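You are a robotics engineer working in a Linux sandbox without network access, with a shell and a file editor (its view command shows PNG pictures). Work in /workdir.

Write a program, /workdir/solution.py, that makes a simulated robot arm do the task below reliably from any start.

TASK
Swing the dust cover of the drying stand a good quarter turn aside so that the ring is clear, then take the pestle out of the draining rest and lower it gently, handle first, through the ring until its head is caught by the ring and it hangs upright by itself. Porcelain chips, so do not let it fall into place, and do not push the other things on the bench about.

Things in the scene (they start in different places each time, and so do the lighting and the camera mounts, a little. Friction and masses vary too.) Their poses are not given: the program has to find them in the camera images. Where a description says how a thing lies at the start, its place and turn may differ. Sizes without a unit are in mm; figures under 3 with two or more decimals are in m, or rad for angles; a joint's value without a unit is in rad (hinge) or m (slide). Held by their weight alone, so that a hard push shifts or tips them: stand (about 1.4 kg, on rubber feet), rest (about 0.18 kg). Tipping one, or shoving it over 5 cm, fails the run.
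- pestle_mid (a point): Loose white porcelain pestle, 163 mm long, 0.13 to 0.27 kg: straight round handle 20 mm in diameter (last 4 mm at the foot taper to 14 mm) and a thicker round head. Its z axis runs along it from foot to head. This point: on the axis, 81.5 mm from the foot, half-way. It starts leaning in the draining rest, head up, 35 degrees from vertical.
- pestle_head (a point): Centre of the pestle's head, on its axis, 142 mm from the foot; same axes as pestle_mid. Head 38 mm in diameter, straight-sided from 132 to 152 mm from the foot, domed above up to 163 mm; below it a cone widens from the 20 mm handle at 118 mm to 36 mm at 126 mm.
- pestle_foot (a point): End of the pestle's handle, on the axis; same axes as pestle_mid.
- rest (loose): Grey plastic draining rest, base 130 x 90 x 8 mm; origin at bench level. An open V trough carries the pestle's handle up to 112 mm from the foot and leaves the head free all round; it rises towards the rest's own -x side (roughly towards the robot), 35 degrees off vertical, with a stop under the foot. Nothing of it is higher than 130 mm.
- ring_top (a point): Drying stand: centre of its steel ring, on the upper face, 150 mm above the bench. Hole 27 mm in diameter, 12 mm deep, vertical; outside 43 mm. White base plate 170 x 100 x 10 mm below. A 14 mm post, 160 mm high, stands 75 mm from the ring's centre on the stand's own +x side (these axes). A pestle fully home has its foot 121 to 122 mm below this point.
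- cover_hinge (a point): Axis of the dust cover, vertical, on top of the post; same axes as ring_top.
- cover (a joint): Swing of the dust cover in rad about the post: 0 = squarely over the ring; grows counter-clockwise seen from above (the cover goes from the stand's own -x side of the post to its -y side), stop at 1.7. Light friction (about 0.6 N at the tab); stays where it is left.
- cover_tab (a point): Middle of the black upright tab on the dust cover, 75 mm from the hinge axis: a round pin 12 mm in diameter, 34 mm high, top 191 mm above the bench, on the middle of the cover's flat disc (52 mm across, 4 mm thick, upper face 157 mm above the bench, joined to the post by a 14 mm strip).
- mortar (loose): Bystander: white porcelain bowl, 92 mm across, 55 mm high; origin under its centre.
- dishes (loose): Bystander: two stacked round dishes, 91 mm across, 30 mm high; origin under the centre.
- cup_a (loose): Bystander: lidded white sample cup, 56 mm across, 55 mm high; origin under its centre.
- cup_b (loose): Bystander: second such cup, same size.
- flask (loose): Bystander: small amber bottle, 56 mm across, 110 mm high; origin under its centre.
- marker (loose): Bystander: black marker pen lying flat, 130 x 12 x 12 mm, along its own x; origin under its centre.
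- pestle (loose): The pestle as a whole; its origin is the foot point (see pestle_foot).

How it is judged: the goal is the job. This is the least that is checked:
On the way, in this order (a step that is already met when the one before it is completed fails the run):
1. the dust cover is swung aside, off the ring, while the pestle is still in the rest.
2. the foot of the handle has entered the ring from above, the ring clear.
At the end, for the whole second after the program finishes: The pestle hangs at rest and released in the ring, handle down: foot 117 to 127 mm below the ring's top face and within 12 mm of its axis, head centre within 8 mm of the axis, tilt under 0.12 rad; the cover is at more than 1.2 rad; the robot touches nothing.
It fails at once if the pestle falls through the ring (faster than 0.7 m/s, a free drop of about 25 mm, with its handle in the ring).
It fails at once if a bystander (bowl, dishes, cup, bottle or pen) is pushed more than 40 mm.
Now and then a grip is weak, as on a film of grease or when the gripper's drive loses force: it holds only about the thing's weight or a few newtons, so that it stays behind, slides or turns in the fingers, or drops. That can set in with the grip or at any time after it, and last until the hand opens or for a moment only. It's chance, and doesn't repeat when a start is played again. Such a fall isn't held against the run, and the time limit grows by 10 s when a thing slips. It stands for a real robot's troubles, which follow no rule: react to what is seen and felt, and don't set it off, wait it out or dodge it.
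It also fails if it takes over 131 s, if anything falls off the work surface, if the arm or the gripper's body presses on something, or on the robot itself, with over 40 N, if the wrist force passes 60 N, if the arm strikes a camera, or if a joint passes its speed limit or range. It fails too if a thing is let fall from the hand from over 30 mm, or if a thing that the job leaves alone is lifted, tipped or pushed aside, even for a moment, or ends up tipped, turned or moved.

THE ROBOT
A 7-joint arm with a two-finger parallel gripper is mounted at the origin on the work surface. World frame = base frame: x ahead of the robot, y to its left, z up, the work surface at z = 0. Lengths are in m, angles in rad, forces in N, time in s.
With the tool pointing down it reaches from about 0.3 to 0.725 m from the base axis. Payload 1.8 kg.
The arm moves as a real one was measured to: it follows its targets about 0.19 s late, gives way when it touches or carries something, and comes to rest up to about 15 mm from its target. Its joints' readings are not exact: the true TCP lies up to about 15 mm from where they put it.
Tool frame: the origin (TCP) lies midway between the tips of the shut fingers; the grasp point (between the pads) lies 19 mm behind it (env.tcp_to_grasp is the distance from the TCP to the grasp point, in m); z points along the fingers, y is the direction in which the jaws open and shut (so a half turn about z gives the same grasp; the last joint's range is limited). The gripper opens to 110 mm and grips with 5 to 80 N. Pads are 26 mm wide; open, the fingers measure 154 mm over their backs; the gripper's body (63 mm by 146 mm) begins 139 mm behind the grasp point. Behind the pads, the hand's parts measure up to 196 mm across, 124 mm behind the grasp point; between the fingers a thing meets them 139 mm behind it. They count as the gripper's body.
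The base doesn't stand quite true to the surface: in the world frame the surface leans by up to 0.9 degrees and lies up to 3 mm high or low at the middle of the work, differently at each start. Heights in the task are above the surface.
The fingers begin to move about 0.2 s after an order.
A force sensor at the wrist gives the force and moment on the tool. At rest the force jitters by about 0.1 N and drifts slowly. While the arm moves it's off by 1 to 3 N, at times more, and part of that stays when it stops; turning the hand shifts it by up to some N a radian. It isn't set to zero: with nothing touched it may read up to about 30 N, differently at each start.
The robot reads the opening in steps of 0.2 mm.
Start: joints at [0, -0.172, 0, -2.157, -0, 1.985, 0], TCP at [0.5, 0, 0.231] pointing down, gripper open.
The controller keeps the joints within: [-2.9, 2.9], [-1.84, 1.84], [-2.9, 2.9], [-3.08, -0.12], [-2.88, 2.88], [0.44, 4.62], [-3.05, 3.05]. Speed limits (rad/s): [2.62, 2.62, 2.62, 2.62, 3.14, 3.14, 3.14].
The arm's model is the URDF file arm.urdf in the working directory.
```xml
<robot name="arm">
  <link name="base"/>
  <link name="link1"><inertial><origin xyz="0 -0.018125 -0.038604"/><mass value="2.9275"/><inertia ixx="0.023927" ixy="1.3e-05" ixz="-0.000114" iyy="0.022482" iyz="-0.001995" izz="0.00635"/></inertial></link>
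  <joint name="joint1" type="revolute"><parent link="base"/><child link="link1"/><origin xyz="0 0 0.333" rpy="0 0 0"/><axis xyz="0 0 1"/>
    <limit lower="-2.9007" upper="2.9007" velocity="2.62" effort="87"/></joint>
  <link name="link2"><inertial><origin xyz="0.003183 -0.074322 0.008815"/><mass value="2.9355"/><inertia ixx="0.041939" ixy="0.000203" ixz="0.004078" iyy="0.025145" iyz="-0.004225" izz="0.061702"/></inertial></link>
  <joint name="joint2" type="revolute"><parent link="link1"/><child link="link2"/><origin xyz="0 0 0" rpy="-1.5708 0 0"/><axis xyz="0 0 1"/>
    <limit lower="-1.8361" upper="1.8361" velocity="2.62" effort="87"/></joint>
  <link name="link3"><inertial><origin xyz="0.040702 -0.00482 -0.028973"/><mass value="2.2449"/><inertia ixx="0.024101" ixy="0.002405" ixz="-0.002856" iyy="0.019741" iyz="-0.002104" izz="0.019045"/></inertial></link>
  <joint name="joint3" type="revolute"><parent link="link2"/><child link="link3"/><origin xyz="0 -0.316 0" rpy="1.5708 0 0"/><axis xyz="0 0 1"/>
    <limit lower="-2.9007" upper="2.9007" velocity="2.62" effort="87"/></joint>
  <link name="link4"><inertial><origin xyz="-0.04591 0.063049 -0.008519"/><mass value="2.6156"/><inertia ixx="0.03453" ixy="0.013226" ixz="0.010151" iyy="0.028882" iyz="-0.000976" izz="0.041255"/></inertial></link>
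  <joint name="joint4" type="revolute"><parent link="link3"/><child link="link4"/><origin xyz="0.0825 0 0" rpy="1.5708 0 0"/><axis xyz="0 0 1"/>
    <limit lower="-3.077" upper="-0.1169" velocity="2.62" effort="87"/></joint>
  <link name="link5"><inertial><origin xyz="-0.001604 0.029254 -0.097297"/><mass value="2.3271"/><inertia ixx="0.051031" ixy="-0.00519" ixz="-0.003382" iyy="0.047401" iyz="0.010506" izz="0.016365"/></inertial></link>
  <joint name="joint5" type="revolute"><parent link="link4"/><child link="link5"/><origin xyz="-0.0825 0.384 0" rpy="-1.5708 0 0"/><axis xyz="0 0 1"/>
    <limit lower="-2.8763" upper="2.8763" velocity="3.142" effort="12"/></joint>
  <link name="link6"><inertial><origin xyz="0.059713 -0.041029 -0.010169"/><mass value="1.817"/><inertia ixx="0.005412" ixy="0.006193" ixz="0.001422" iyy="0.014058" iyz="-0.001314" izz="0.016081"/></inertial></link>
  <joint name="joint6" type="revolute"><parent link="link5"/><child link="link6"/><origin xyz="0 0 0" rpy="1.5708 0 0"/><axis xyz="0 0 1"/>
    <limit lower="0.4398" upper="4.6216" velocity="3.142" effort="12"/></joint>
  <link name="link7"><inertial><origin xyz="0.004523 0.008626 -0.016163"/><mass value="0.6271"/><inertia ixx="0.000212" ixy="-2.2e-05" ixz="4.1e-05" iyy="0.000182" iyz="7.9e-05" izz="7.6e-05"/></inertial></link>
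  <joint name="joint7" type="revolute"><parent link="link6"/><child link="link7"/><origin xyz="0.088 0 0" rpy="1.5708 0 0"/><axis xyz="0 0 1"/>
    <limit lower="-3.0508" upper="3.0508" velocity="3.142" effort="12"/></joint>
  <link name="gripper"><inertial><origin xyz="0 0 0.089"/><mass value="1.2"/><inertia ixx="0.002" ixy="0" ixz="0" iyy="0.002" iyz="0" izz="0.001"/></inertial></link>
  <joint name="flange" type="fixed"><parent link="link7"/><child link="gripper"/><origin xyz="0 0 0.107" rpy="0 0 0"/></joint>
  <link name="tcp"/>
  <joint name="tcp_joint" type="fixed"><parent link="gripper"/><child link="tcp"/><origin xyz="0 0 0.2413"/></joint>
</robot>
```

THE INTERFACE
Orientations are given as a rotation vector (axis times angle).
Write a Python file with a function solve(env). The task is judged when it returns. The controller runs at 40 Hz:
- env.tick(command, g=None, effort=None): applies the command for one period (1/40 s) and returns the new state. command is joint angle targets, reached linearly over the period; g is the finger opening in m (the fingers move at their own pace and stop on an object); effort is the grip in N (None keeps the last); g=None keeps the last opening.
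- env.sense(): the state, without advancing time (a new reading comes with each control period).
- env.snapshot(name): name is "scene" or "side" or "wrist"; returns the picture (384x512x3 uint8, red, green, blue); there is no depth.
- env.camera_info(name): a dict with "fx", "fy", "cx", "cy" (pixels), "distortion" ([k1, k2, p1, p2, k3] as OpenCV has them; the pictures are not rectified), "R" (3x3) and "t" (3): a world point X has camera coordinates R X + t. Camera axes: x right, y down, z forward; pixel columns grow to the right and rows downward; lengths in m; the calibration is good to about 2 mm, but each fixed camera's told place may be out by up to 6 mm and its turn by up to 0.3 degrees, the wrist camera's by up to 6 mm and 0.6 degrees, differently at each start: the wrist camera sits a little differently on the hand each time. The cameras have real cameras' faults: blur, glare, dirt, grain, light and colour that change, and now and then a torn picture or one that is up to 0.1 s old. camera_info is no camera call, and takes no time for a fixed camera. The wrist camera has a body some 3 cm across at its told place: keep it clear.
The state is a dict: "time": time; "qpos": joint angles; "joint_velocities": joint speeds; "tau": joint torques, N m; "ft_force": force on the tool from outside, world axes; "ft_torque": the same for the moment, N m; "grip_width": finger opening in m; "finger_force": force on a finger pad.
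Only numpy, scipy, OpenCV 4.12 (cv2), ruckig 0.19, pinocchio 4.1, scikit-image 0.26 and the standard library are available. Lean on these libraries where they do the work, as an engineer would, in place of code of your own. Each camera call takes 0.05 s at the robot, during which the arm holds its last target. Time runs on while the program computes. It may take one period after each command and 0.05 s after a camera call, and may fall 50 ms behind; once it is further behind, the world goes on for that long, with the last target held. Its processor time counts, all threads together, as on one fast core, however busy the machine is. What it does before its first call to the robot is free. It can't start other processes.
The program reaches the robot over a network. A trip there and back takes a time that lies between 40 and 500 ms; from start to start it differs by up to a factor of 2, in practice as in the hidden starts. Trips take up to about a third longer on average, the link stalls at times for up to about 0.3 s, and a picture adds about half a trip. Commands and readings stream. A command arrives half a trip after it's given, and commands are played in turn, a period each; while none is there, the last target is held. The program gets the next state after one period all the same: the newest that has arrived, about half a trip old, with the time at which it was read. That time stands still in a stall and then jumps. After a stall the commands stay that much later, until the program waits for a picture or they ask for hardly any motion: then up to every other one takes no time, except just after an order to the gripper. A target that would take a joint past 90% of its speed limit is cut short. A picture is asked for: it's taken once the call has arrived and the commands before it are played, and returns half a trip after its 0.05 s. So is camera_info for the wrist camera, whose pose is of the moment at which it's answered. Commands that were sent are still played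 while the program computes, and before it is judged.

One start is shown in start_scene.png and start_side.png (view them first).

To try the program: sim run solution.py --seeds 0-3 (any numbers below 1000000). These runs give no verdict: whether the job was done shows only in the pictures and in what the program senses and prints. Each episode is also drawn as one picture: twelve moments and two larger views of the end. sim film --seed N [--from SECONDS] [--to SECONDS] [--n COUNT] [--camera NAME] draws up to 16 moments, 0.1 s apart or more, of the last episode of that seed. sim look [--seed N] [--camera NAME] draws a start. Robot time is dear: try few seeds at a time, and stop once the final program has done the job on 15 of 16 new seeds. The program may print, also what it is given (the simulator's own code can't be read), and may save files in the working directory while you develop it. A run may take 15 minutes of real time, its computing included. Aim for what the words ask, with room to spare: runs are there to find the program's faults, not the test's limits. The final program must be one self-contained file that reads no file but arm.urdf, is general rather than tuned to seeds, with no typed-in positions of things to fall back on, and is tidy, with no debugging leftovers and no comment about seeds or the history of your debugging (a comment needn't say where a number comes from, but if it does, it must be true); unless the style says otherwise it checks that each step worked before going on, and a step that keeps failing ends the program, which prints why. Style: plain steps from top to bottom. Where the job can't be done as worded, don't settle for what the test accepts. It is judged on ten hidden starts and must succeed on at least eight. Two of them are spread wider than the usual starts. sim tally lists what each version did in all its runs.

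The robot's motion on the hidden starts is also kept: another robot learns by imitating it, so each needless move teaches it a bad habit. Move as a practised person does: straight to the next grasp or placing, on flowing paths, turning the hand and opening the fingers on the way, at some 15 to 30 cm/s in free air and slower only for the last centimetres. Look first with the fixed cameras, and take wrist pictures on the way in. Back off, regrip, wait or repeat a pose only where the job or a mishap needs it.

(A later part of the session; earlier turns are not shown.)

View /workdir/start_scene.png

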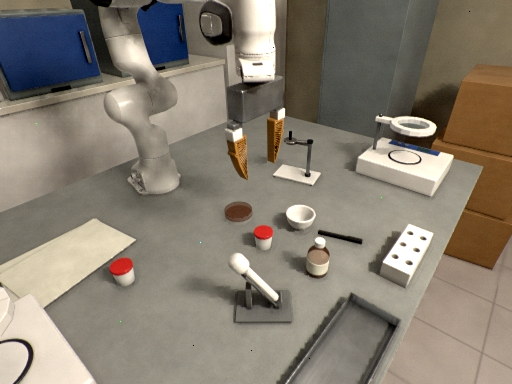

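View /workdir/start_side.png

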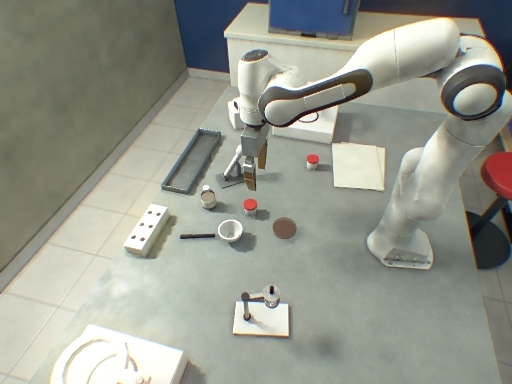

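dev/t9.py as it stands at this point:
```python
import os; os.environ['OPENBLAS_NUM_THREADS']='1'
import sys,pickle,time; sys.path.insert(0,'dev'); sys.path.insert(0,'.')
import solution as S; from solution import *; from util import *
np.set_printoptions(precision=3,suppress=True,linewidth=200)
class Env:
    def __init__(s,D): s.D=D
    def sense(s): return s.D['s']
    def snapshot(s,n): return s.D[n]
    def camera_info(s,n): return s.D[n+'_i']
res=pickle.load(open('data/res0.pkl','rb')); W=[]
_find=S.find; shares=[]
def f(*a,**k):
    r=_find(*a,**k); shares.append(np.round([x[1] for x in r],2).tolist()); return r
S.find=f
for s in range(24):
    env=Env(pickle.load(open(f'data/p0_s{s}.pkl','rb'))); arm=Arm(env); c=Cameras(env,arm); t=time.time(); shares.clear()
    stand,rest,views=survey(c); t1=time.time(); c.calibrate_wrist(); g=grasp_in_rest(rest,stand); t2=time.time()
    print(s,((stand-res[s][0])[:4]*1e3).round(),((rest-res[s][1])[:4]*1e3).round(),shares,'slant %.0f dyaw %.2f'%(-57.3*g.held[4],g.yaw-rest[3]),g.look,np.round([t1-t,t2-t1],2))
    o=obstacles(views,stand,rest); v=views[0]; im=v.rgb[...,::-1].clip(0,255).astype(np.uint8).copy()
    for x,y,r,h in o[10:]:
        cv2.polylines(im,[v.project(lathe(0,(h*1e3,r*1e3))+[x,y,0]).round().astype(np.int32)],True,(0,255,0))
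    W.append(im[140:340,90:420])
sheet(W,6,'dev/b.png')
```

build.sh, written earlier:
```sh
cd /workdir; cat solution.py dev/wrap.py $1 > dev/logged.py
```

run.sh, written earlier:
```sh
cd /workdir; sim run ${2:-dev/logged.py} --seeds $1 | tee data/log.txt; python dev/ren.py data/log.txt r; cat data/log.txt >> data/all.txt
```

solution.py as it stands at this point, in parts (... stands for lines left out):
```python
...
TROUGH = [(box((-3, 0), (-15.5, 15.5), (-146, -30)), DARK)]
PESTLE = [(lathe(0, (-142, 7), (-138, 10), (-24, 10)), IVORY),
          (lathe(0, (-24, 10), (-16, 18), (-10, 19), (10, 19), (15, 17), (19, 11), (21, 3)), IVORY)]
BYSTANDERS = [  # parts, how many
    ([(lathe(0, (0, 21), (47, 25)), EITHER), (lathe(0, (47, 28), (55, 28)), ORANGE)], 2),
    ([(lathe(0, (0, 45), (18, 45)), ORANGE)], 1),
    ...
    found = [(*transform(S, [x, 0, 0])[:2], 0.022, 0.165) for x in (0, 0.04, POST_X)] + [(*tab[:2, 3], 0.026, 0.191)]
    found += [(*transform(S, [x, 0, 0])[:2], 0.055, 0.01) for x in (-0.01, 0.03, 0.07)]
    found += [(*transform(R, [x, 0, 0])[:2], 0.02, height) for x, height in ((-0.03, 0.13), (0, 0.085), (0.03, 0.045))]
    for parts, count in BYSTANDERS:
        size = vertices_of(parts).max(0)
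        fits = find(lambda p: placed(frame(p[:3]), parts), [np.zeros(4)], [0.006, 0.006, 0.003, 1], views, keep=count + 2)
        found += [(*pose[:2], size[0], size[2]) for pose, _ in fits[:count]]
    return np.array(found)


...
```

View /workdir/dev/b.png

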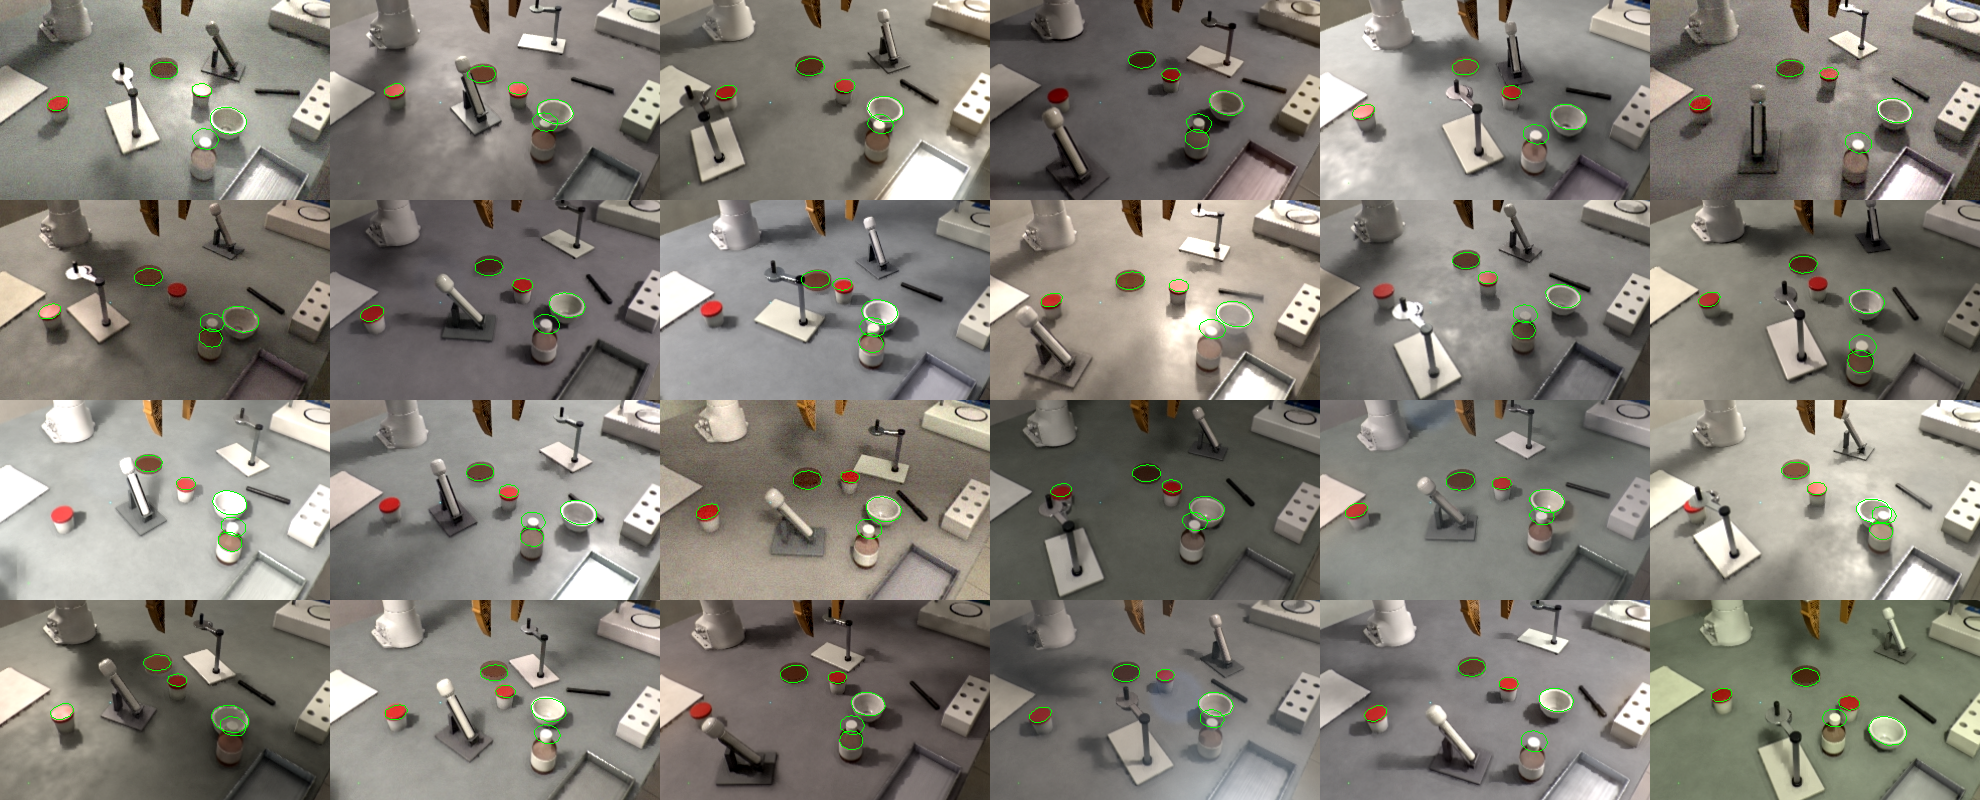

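```bash
cd /workdir; python - <<'E'
s=open('solution.py').read()
a=s.index("BYSTANDERS = ["); b=s.index("FINGER = ")
s=s[:a]+'''DISHES = [(lathe(0, (0, 45), (18, 45)), ORANGE)]
MORTAR = [(lathe(0, (0, 22), (25, 38), (55, 46)), EITHER), (lathe(0, (55, 38)), DARK)]
FLASK = [(lathe(0, (0, 28), (70, 28), (90, 12)), EITHER), (lathe(0, (94, 13), (110, 13)), LIGHT)]
CUP = [(lathe(0, (0, 21), (47, 25)), EITHER), (lathe(0, (47, 28), (55, 28)), ORANGE)]
MARKER = [(box((-65, 65), (-6, 6), (2, 10)), DARK)]
'''+s[b:]
a=s.index("    for parts, count in BYSTANDERS"); b=s.index("    return np.array(found)")
s=s[:a]+'''
    def places(parts, yaws):
        poses = [[0, 0, 0, yaw, 0, 0] for yaw in yaws]
        fits = find(lambda p: placed(pose_frame(p), parts), poses, [0.006, 0.006, 0.003, 0.08, 1e-6, 1e-6], views, keep=6)
        return [pose for pose, _ in fits]

    for parts, radius, height, count in ((DISHES, 0.046, 0.03, 1), (MORTAR, 0.046, 0.055, 1),
                                         (FLASK, 0.028, 0.11, 1), (CUP, 0.028, 0.055, 2)):
        for pose in places(parts, [0]):
            if count and all(np.hypot(pose[0] - x, pose[1] - y) > 0.035 for x, y, *_ in found):
                found.append((*pose[:2], radius, height))
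                count -= 1
    marker = pose_frame(places(MARKER, np.arange(0, np.pi, 0.25))[0])
    found += [(*transform(marker, [x, 0, 0])[:2], 0.01, 0.012) for x in np.linspace(-0.06, 0.06, 7)]
'''+s[b:]
open('solution.py','w').write(s)
E
python dev/t9.py >/dev/null; cp dev/b.png dev/c.png; sh dev/build.sh; sh dev/run.sh 1-4; python dev/show.py 1 2 3 4
```

View /workdir/dev/c.png

View /workdir/dev/a.png

View /workdir/dev/b.png

```text
seed 1: ran (20.72 s, 1.17 s of it while the program computed)
  peaks (forces smoothed over 0.04 s; joint_speed as a share of its limit): {'wrist_N': 4.18, 'joint_speed': 0.45}
  printed:
      seat True err mm [-2.8  1.9  0.8] Fmax [2.1 2.4 4.1] held [-0.0015  0.0006  0.0073  0.     -0.2147  0.0197]
    The cover is aside and the pestle hangs in the ring.
    1799221081552772477
seed 2: ran (26.67 s, 1.18 s of it while the program computed)
  peaks (forces smoothed over 0.04 s; joint_speed as a share of its limit): {'wrist_N': 6.36, 'joint_speed': 0.45}
  printed:
      seat True err mm [ 0.7  3.1 -0.1] Fmax [2.1 3.1 4. ] held [-0.004   0.0002  0.011   0.     -0.2084  0.0019]
    The cover is aside and the pestle hangs in the ring.
    1799221093917970263
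seed 3: ran (25.27 s, 1.06 s of it while the program computed)
  peaks (forces smoothed over 0.04 s; joint_speed as a share of its limit): {'wrist_N': 8.98, 'joint_speed': 0.45}
  printed:
      seat False err mm [ -0.6   1.1 115.5] Fmax [ 1.6  2.6 13.4] held [ 0.0005  0.0003  0.0034  0.     -0.2048  0.0036]
    The pestle stuck on its way into the ring; lifting it to look again.
      seat True err mm [-3.3  2.4 -1.6] Fmax [2.3 1.5 3.4] held [ 0.      0.0004  0.0019  0.     -0.2085  0.0057]
    The cover is aside and the pestle hangs in the ring.
    1799221104170402407
seed 4: ran (66.31 s, 22.02 s of it while the program computed)
  peaks (forces smoothed over 0.04 s; joint_speed as a share of its limit): {'wrist_N': 22.03, 'joint_speed': 0.56}
  printed:
    /workdir/dev/logged.py:227: RuntimeWarning: invalid value encountered in cast
      u = np.clip((u + 0.5).astype(np.int32), 0, self.width - 1)
    /workdir/dev/logged.py:315: RuntimeWarning: divide by zero encountered in divide
      score = score + view.rough_score(u / w, v / w, normals, shades) / (len(shades) + 10)
    /workdir/dev/logged.py:228: RuntimeWarning: invalid value encountered in cast
      v = np.clip((v + 0.5).astype(np.int32), 0, self.height - 1)
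      seat False err mm [  1.8   2.3 115.3] Fmax [ 1.7  2.5 18.8] held [-0.0046  0.0001  0.0084  0.     -0.2124  0.0047]
    The pestle stuck on its way into the ring; lifting it to look again.
    With the pestle: the hand met something.
    The pestle is now at the bench.
      seat False err mm [  0.3   3.  125.3] Fmax [ 2.2  1.2 11.4] held [-0.0066  0.0003  0.0023  0.     -1.2918  0.0054]
    The pestle stuck on its way into the ring; lifting it to look again.
      seat True err mm [-1.8  1.9  6. ] Fmax [2.4 2.4 3.9] held [-0.0084  0.0005 -0.0015  0.     -1.316   0.0062]
    The pestle is not seen hanging in the ring.
    The pestle is now at the ring.
    The cover is aside and the pestle hangs in the ring.
    1799221206457024170
seed 1 drawn, picture: /workdir/pics/film_36_1.png
seed 2 drawn, picture: /workdir/pics/film_36_2.png
seed 3 drawn, picture: /workdir/pics/film_36_3.png
seed 4 drawn, picture: /workdir/pics/film_36_4.png
4 run
seed 1
 t=0.9 <genexpr> stand_mo [0.424 0.306 0.149 0.405 0.005 0.001 0.277] d [ -1.4   1.3  -1.    4.6   4.6   0.9 127.1] share [0.6  0.34 0.27] 
 t=0.9 <genexpr> rest_mod [ 0.463 -0.108  0.146 -0.249 -0.611  0.001] d [ -1.9   6.5  -1.6 -49.3   0.1   1. ] share [0.44 0.44 0.2  0.19] 
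 t=2.1 calibrate_ <lambda> [-0.005  0.003 -0.001 -0.001 -0.    -0.001] d [-4.7  3.3 -1.4 -0.6 -0.3 -1. ] share [0.6] 
 t=4.3 refine stand_mo [ 0.433  0.303  0.15   0.407 -0.001 -0.017  0.244] d [  9.   -3.6   0.9   2.2  -5.4 -17.5 -32.7] share [0.64] 
 t=8.7 cover_swin stand_mo [ 0.432  0.303  0.151  0.404  0.002 -0.011  1.621] d [-0.8  0.4  0.7 -2.7  2.6  5.2  0.9] share [0.57] [0.46]
 t=9.2 refine rest_mod [ 0.471 -0.116  0.146 -0.228 -0.604 -0.017] d [ -1.3  -3.6  -1.3  21.6   6.7 -17.8] share [0.48] 
 t=14.2 refine stand_mo [ 0.436  0.299  0.148  0.397 -0.002 -0.014  1.608] d [  3.1  -3.8  -2.  -10.1  -1.    2.1 -13.2] share [0.59] 
 t=14.2 look_at_ri held_mod [-0.002  0.001  0.007  0.    -0.215  0.02 ] d [-1.5  0.6 -2.7  0.  -5.2 19.7] share [0.58] [0.67]
 t=19.3 hangs <lambda> [ 0.432  0.3    0.167 -0.     0.015  0.   ] d [-4.1  1.5 -1.2 -0.  14.9  0.5] share [0.47] 
seed 2
 t=1.7 <genexpr> stand_mo [ 0.409 -0.352  0.147 -0.378  0.001  0.008  0.22 ] d [-6.4  2.8 -3.4 22.5  1.3  8.2 69.7] share [0.6  0.21 0.19] 
 t=1.7 <genexpr> rest_mod [ 0.522  0.246  0.148 -0.421 -0.613  0.001] d [ -2.8   1.5   0.2 -20.8  -1.8   0.8] share [0.38 0.23 0.17 0.16] 
 t=3.2 calibrate_ <lambda> [-0.     0.005  0.002  0.005  0.004  0.001] d [-0.2  4.8  1.6  5.1  3.6  0.7] share [0.66] 
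 t=6.0 refine stand_mo [ 0.401 -0.37   0.147 -0.365  0.001 -0.009  0.195] d [ -7.2 -17.4  -0.   12.8  -0.2 -17.  -25. ] share [0.67] 
 t=11.8 cover_swin stand_mo [ 0.399 -0.371  0.145 -0.374  0.002  0.003  1.601] d [ -2.9  -1.8  -1.7  -9.5   0.8  12.1 -18.8] share [0.58] [0.5]
 t=12.7 refine rest_mod [ 0.53   0.238  0.148 -0.434 -0.631  0.022] d [ 15.4   9.1  -0.1 -12.9 -18.2  20.8] share [0.35] 
 t=19.0 refine stand_mo [ 0.399 -0.373  0.147 -0.374 -0.003 -0.013  1.606] d [-1.9 -3.8  0.  -9.3 -3.9 -3.9  4.3] share [0.68] 
 t=19.0 look_at_ri held_mod [-0.004  0.     0.011  0.    -0.208  0.002] d [-4.   0.2  1.   0.   1.   1.9] share [0.61] [0.65]
 t=25.0 hangs <lambda> [ 0.4   -0.369  0.166  0.     0.015 -0.001] d [ 0.9  4.6 -1.   0.  15.4 -0.5] share [0.59] 
seed 3
 t=1.1 <genexpr> stand_mo [ 0.531  0.208  0.149  0.07  -0.006  0.001  0.204] d [-4.2  2.8 -0.5 69.8 -6.1  1.2 54.4] share [0.64 0.34 0.21] 
 t=1.1 <genexpr> rest_mod [ 0.5   -0.36   0.144 -0.043 -0.61   0.003] d [ -5.    5.3  -4.1 -42.7   0.7   2.7] share [0.4  0.24 0.15 0.09] 
 t=2.2 calibrate_ <lambda> [-0.     0.001 -0.003 -0.001 -0.002 -0.002] d [-0.5  0.5 -2.7 -1.1 -1.8 -1.9] share [0.68] 
 t=4.0 refine stand_mo [ 0.539  0.201  0.149  0.073 -0.033 -0.013  0.183] d [  8.   -6.4  -0.3   3.5 -26.4 -14.  -21.3] share [0.68] 
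 t=8.9 cover_swin stand_mo [ 0.538  0.203  0.15   0.075 -0.031 -0.01   1.623] d [-0.5  1.5  0.8  2.1  1.5  3.   3.4] share [0.6] [0.38]
 t=9.5 refine rest_mod [ 0.5   -0.371  0.141 -0.039 -0.621 -0.01 ] d [ -8.2  -5.1  -2.3   4.  -10.7 -13.2] share [0.45] 
 t=15.3 refine stand_mo [ 0.541  0.197  0.148  0.064 -0.035 -0.014  1.612] d [  1.9  -4.5  -0.9  -9.   -2.2  -0.8 -11.8] share [0.61] 
 t=15.3 look_at_ri held_mod [ 0.001  0.     0.003  0.    -0.205  0.004] d [ 0.5  0.3 -6.6  0.   4.7  3.6] share [0.6] [0.63]
 t=18.1 refine stand_mo [ 0.54   0.197  0.148  0.063 -0.034 -0.014  1.611] d [-0.5 -0.2 -0.7 -1.2  0.7 -0.2 -0.9] share [0.64] 
 t=18.1 look_at_ri held_mod [ 0.     0.     0.002  0.    -0.209  0.006] d [-0.5  0.1 -1.5  0.  -3.7  2.1] share [0.6] [0.67]
 t=23.7 hangs <lambda> [ 0.536  0.199  0.167  0.     0.021 -0.004] d [-3.9  2.6 -0.9  0.  21.1 -3.9] share [0.59] 
seed 4
 t=1.3 <genexpr> stand_mo [ 0.554 -0.153  0.151 -0.377  0.003 -0.004  0.233] d [-0.7  2.2  0.7 23.4  2.6 -4.1 82.6] share [0.6  0.12 0.1 ] 
 t=1.3 <genexpr> rest_mod [ 0.442  0.169  0.15  -0.6   -0.611  0.   ] d [-2.5  3.5  1.8 -0.5 -0.1  0. ] share [0.34 0.23 0.2  0.12] 
 t=2.7 calibrate_ <lambda> [-0.001 -0.002  0.004 -0.006  0.001 -0.002] d [-1.3 -1.9  3.6 -6.4  1.4 -1.7] share [0.66] 
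 t=4.6 refine stand_mo [ 0.561 -0.17   0.152 -0.381 -0.002 -0.029  0.242] d [  6.3 -17.2   1.5  -4.   -4.6 -25.1   9.4] share [0.63] 
 t=9.9 cover_swin stand_mo [ 0.559 -0.171  0.152 -0.377 -0.001 -0.022  1.61 ] d [ -1.3  -1.2   0.2   3.5   1.5   7.7 -10.1] share [0.61] [0.51]
 t=10.7 refine rest_mod [ 0.457  0.164  0.149 -0.59  -0.623 -0.002] d [  8.6  12.9  -2.5  10.2 -12.2  -2.1] share [0.44] 
 t=15.7 refine stand_mo [ 0.56  -0.174  0.153 -0.393 -0.008 -0.03   1.611] d [ -1.   -4.4   0.8 -12.4  -6.1  -0.6   1.3] share [0.61] 
 t=15.7 look_at_ri held_mod [-0.005  0.     0.008  0.    -0.212  0.005] d [-4.6  0.1 -1.6  0.  -3.   4.7] share [0.45] [0.43]
 t=21.5 search_pes pestle_m [ 0.562 -0.173  0.172  0.001  0.008  0.007] d [ 1.6 -3.3 -1.   0.8  8.4  6.8] share [0.17 0.11] 
 t=21.5 <genexpr> pestle_m [ 0.365 -0.052  0.015 -0.554 -1.533 -0.   ] d [ -0.1   3.1  -3.6 -54.4 -32.   -0. ] share [0.33 0.31 0.26 0.25] 
 t=21.5 <genexpr> <lambda> [ 0.357  0.025  0.005 -0.001 -0.    -0.   ] d [ 1.7  0.4  5.4 -0.6 -0.  -0. ] share [0.39 0.21 0.08 0.07] 
 t=21.5 <genexpr> <lambda> [ 0.751  0.014  0.    -0.001 -0.     0.   ] d [-4.2 -1.2  0.3 -1.  -0.   0. ] share [0.45 0.37 0.16 0.16] 
 t=21.5 <genexpr> <lambda> [ 0.326 -0.326  0.002  0.     0.     0.   ] d [ 1.2 -1.2  2.2  0.2  0.   0. ] share [0.4  0.31 0.3  0.12] 
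 t=21.5 <genexpr> <lambda> [0.727 0.184 0.001 0.424 0.    0.   ] d [  2.2  -0.9   0.8 -76.1   0.    0. ] share [0.55 0.31 0.29 0.28] 
 t=25.5 refine pestle_m [ 0.38  -0.045  0.019 -0.525 -1.535  0.   ] d [15.   6.7  4.  28.9 -2.2  0. ] share [0.64] 
 t=31.0 refine stand_mo [ 0.567 -0.18   0.157 -0.385 -0.012 -0.027  1.613] d [  6.2  -9.9   4.6  -4.4 -10.3   1.9   3. ] share [0.46] 
 t=31.0 look_at_ri held_mod [-0.006  0.     0.004  0.    -1.278  0.005] d [-6.   0.3 -5.9  0.  13.6  5.1] share [0.48] [0.62]
 t=32.1 look_at_ri stand_mo [ 0.559 -0.169  0.152 -0.385 -0.012 -0.027  1.622] d [-7.6 11.  -4.3  0.   0.   0.   9.5] share [0.55 0.27] 
 t=32.1 look_at_ri held_mod [-0.007  0.     0.002  0.    -1.292  0.005] d [-6.6  0.3 -7.7  0.  -0.2  5.4] share [0.26 0.24 0.23 0.23] 
 t=35.3 refine stand_mo [ 0.565 -0.18   0.158 -0.383 -0.018 -0.026  1.616] d [-1.9  0.4  0.9  1.4 -6.   1.8  3.6] share [0.47] 
 t=35.3 look_at_ri held_mod [-0.008  0.    -0.     0.    -1.284  0.006] d [-1.5  0.2 -2.4  0.   7.5  0.5] share [0.41] [0.52]
 t=36.3 look_at_ri stand_mo [ 0.559 -0.169  0.152 -0.383 -0.018 -0.026  1.626] d [-6.3 10.7 -5.8  0.   0.   0.   9.6] share [0.55 0.28] 
 t=36.3 look_at_ri held_mod [-0.008  0.001 -0.001  0.    -1.316  0.006] d [ -1.7   0.2  -3.8   0.  -24.2   0.8] share [0.26 0.25 0.23 0.22] 
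 t=41.8 hangs <lambda> [ 0.559 -0.178  0.184 -0.     0.004  0.004] d [-5.5  1.9  5.5 -0.   3.8  4.1] share [0.35] 
 t=43.6 search_pes pestle_m [ 0.563 -0.178  0.181 -0.008 -0.022 -0.053] d [ -2.    2.    2.9  -7.8 -22.1 -52.9] share [0.29 0.07] 
 t=43.6 <genexpr> pestle_m [ 0.483 -0.193  0.018 -0.341 -1.571 -0.   ] d [ -2.5   2.4  -1.4 -40.6 -70.4  -0. ] share [0.17 0.16 0.16 0.14] 
 t=49.5 search_pes pestle_m [ 0.562 -0.177  0.181  0.027 -0.02  -0.059] d [ -3.    2.1   2.5  27.  -19.6 -59. ] share [0.29 0.07] 
 t=49.5 <genexpr> pestle_m [ 0.641 -0.232  0.019  2.488 -1.706 -0.   ] d [ -4.2  -7.4  -3.4 -11.7  -4.5  -0. ] share [0.17 0.15 0.15 0.15]
```

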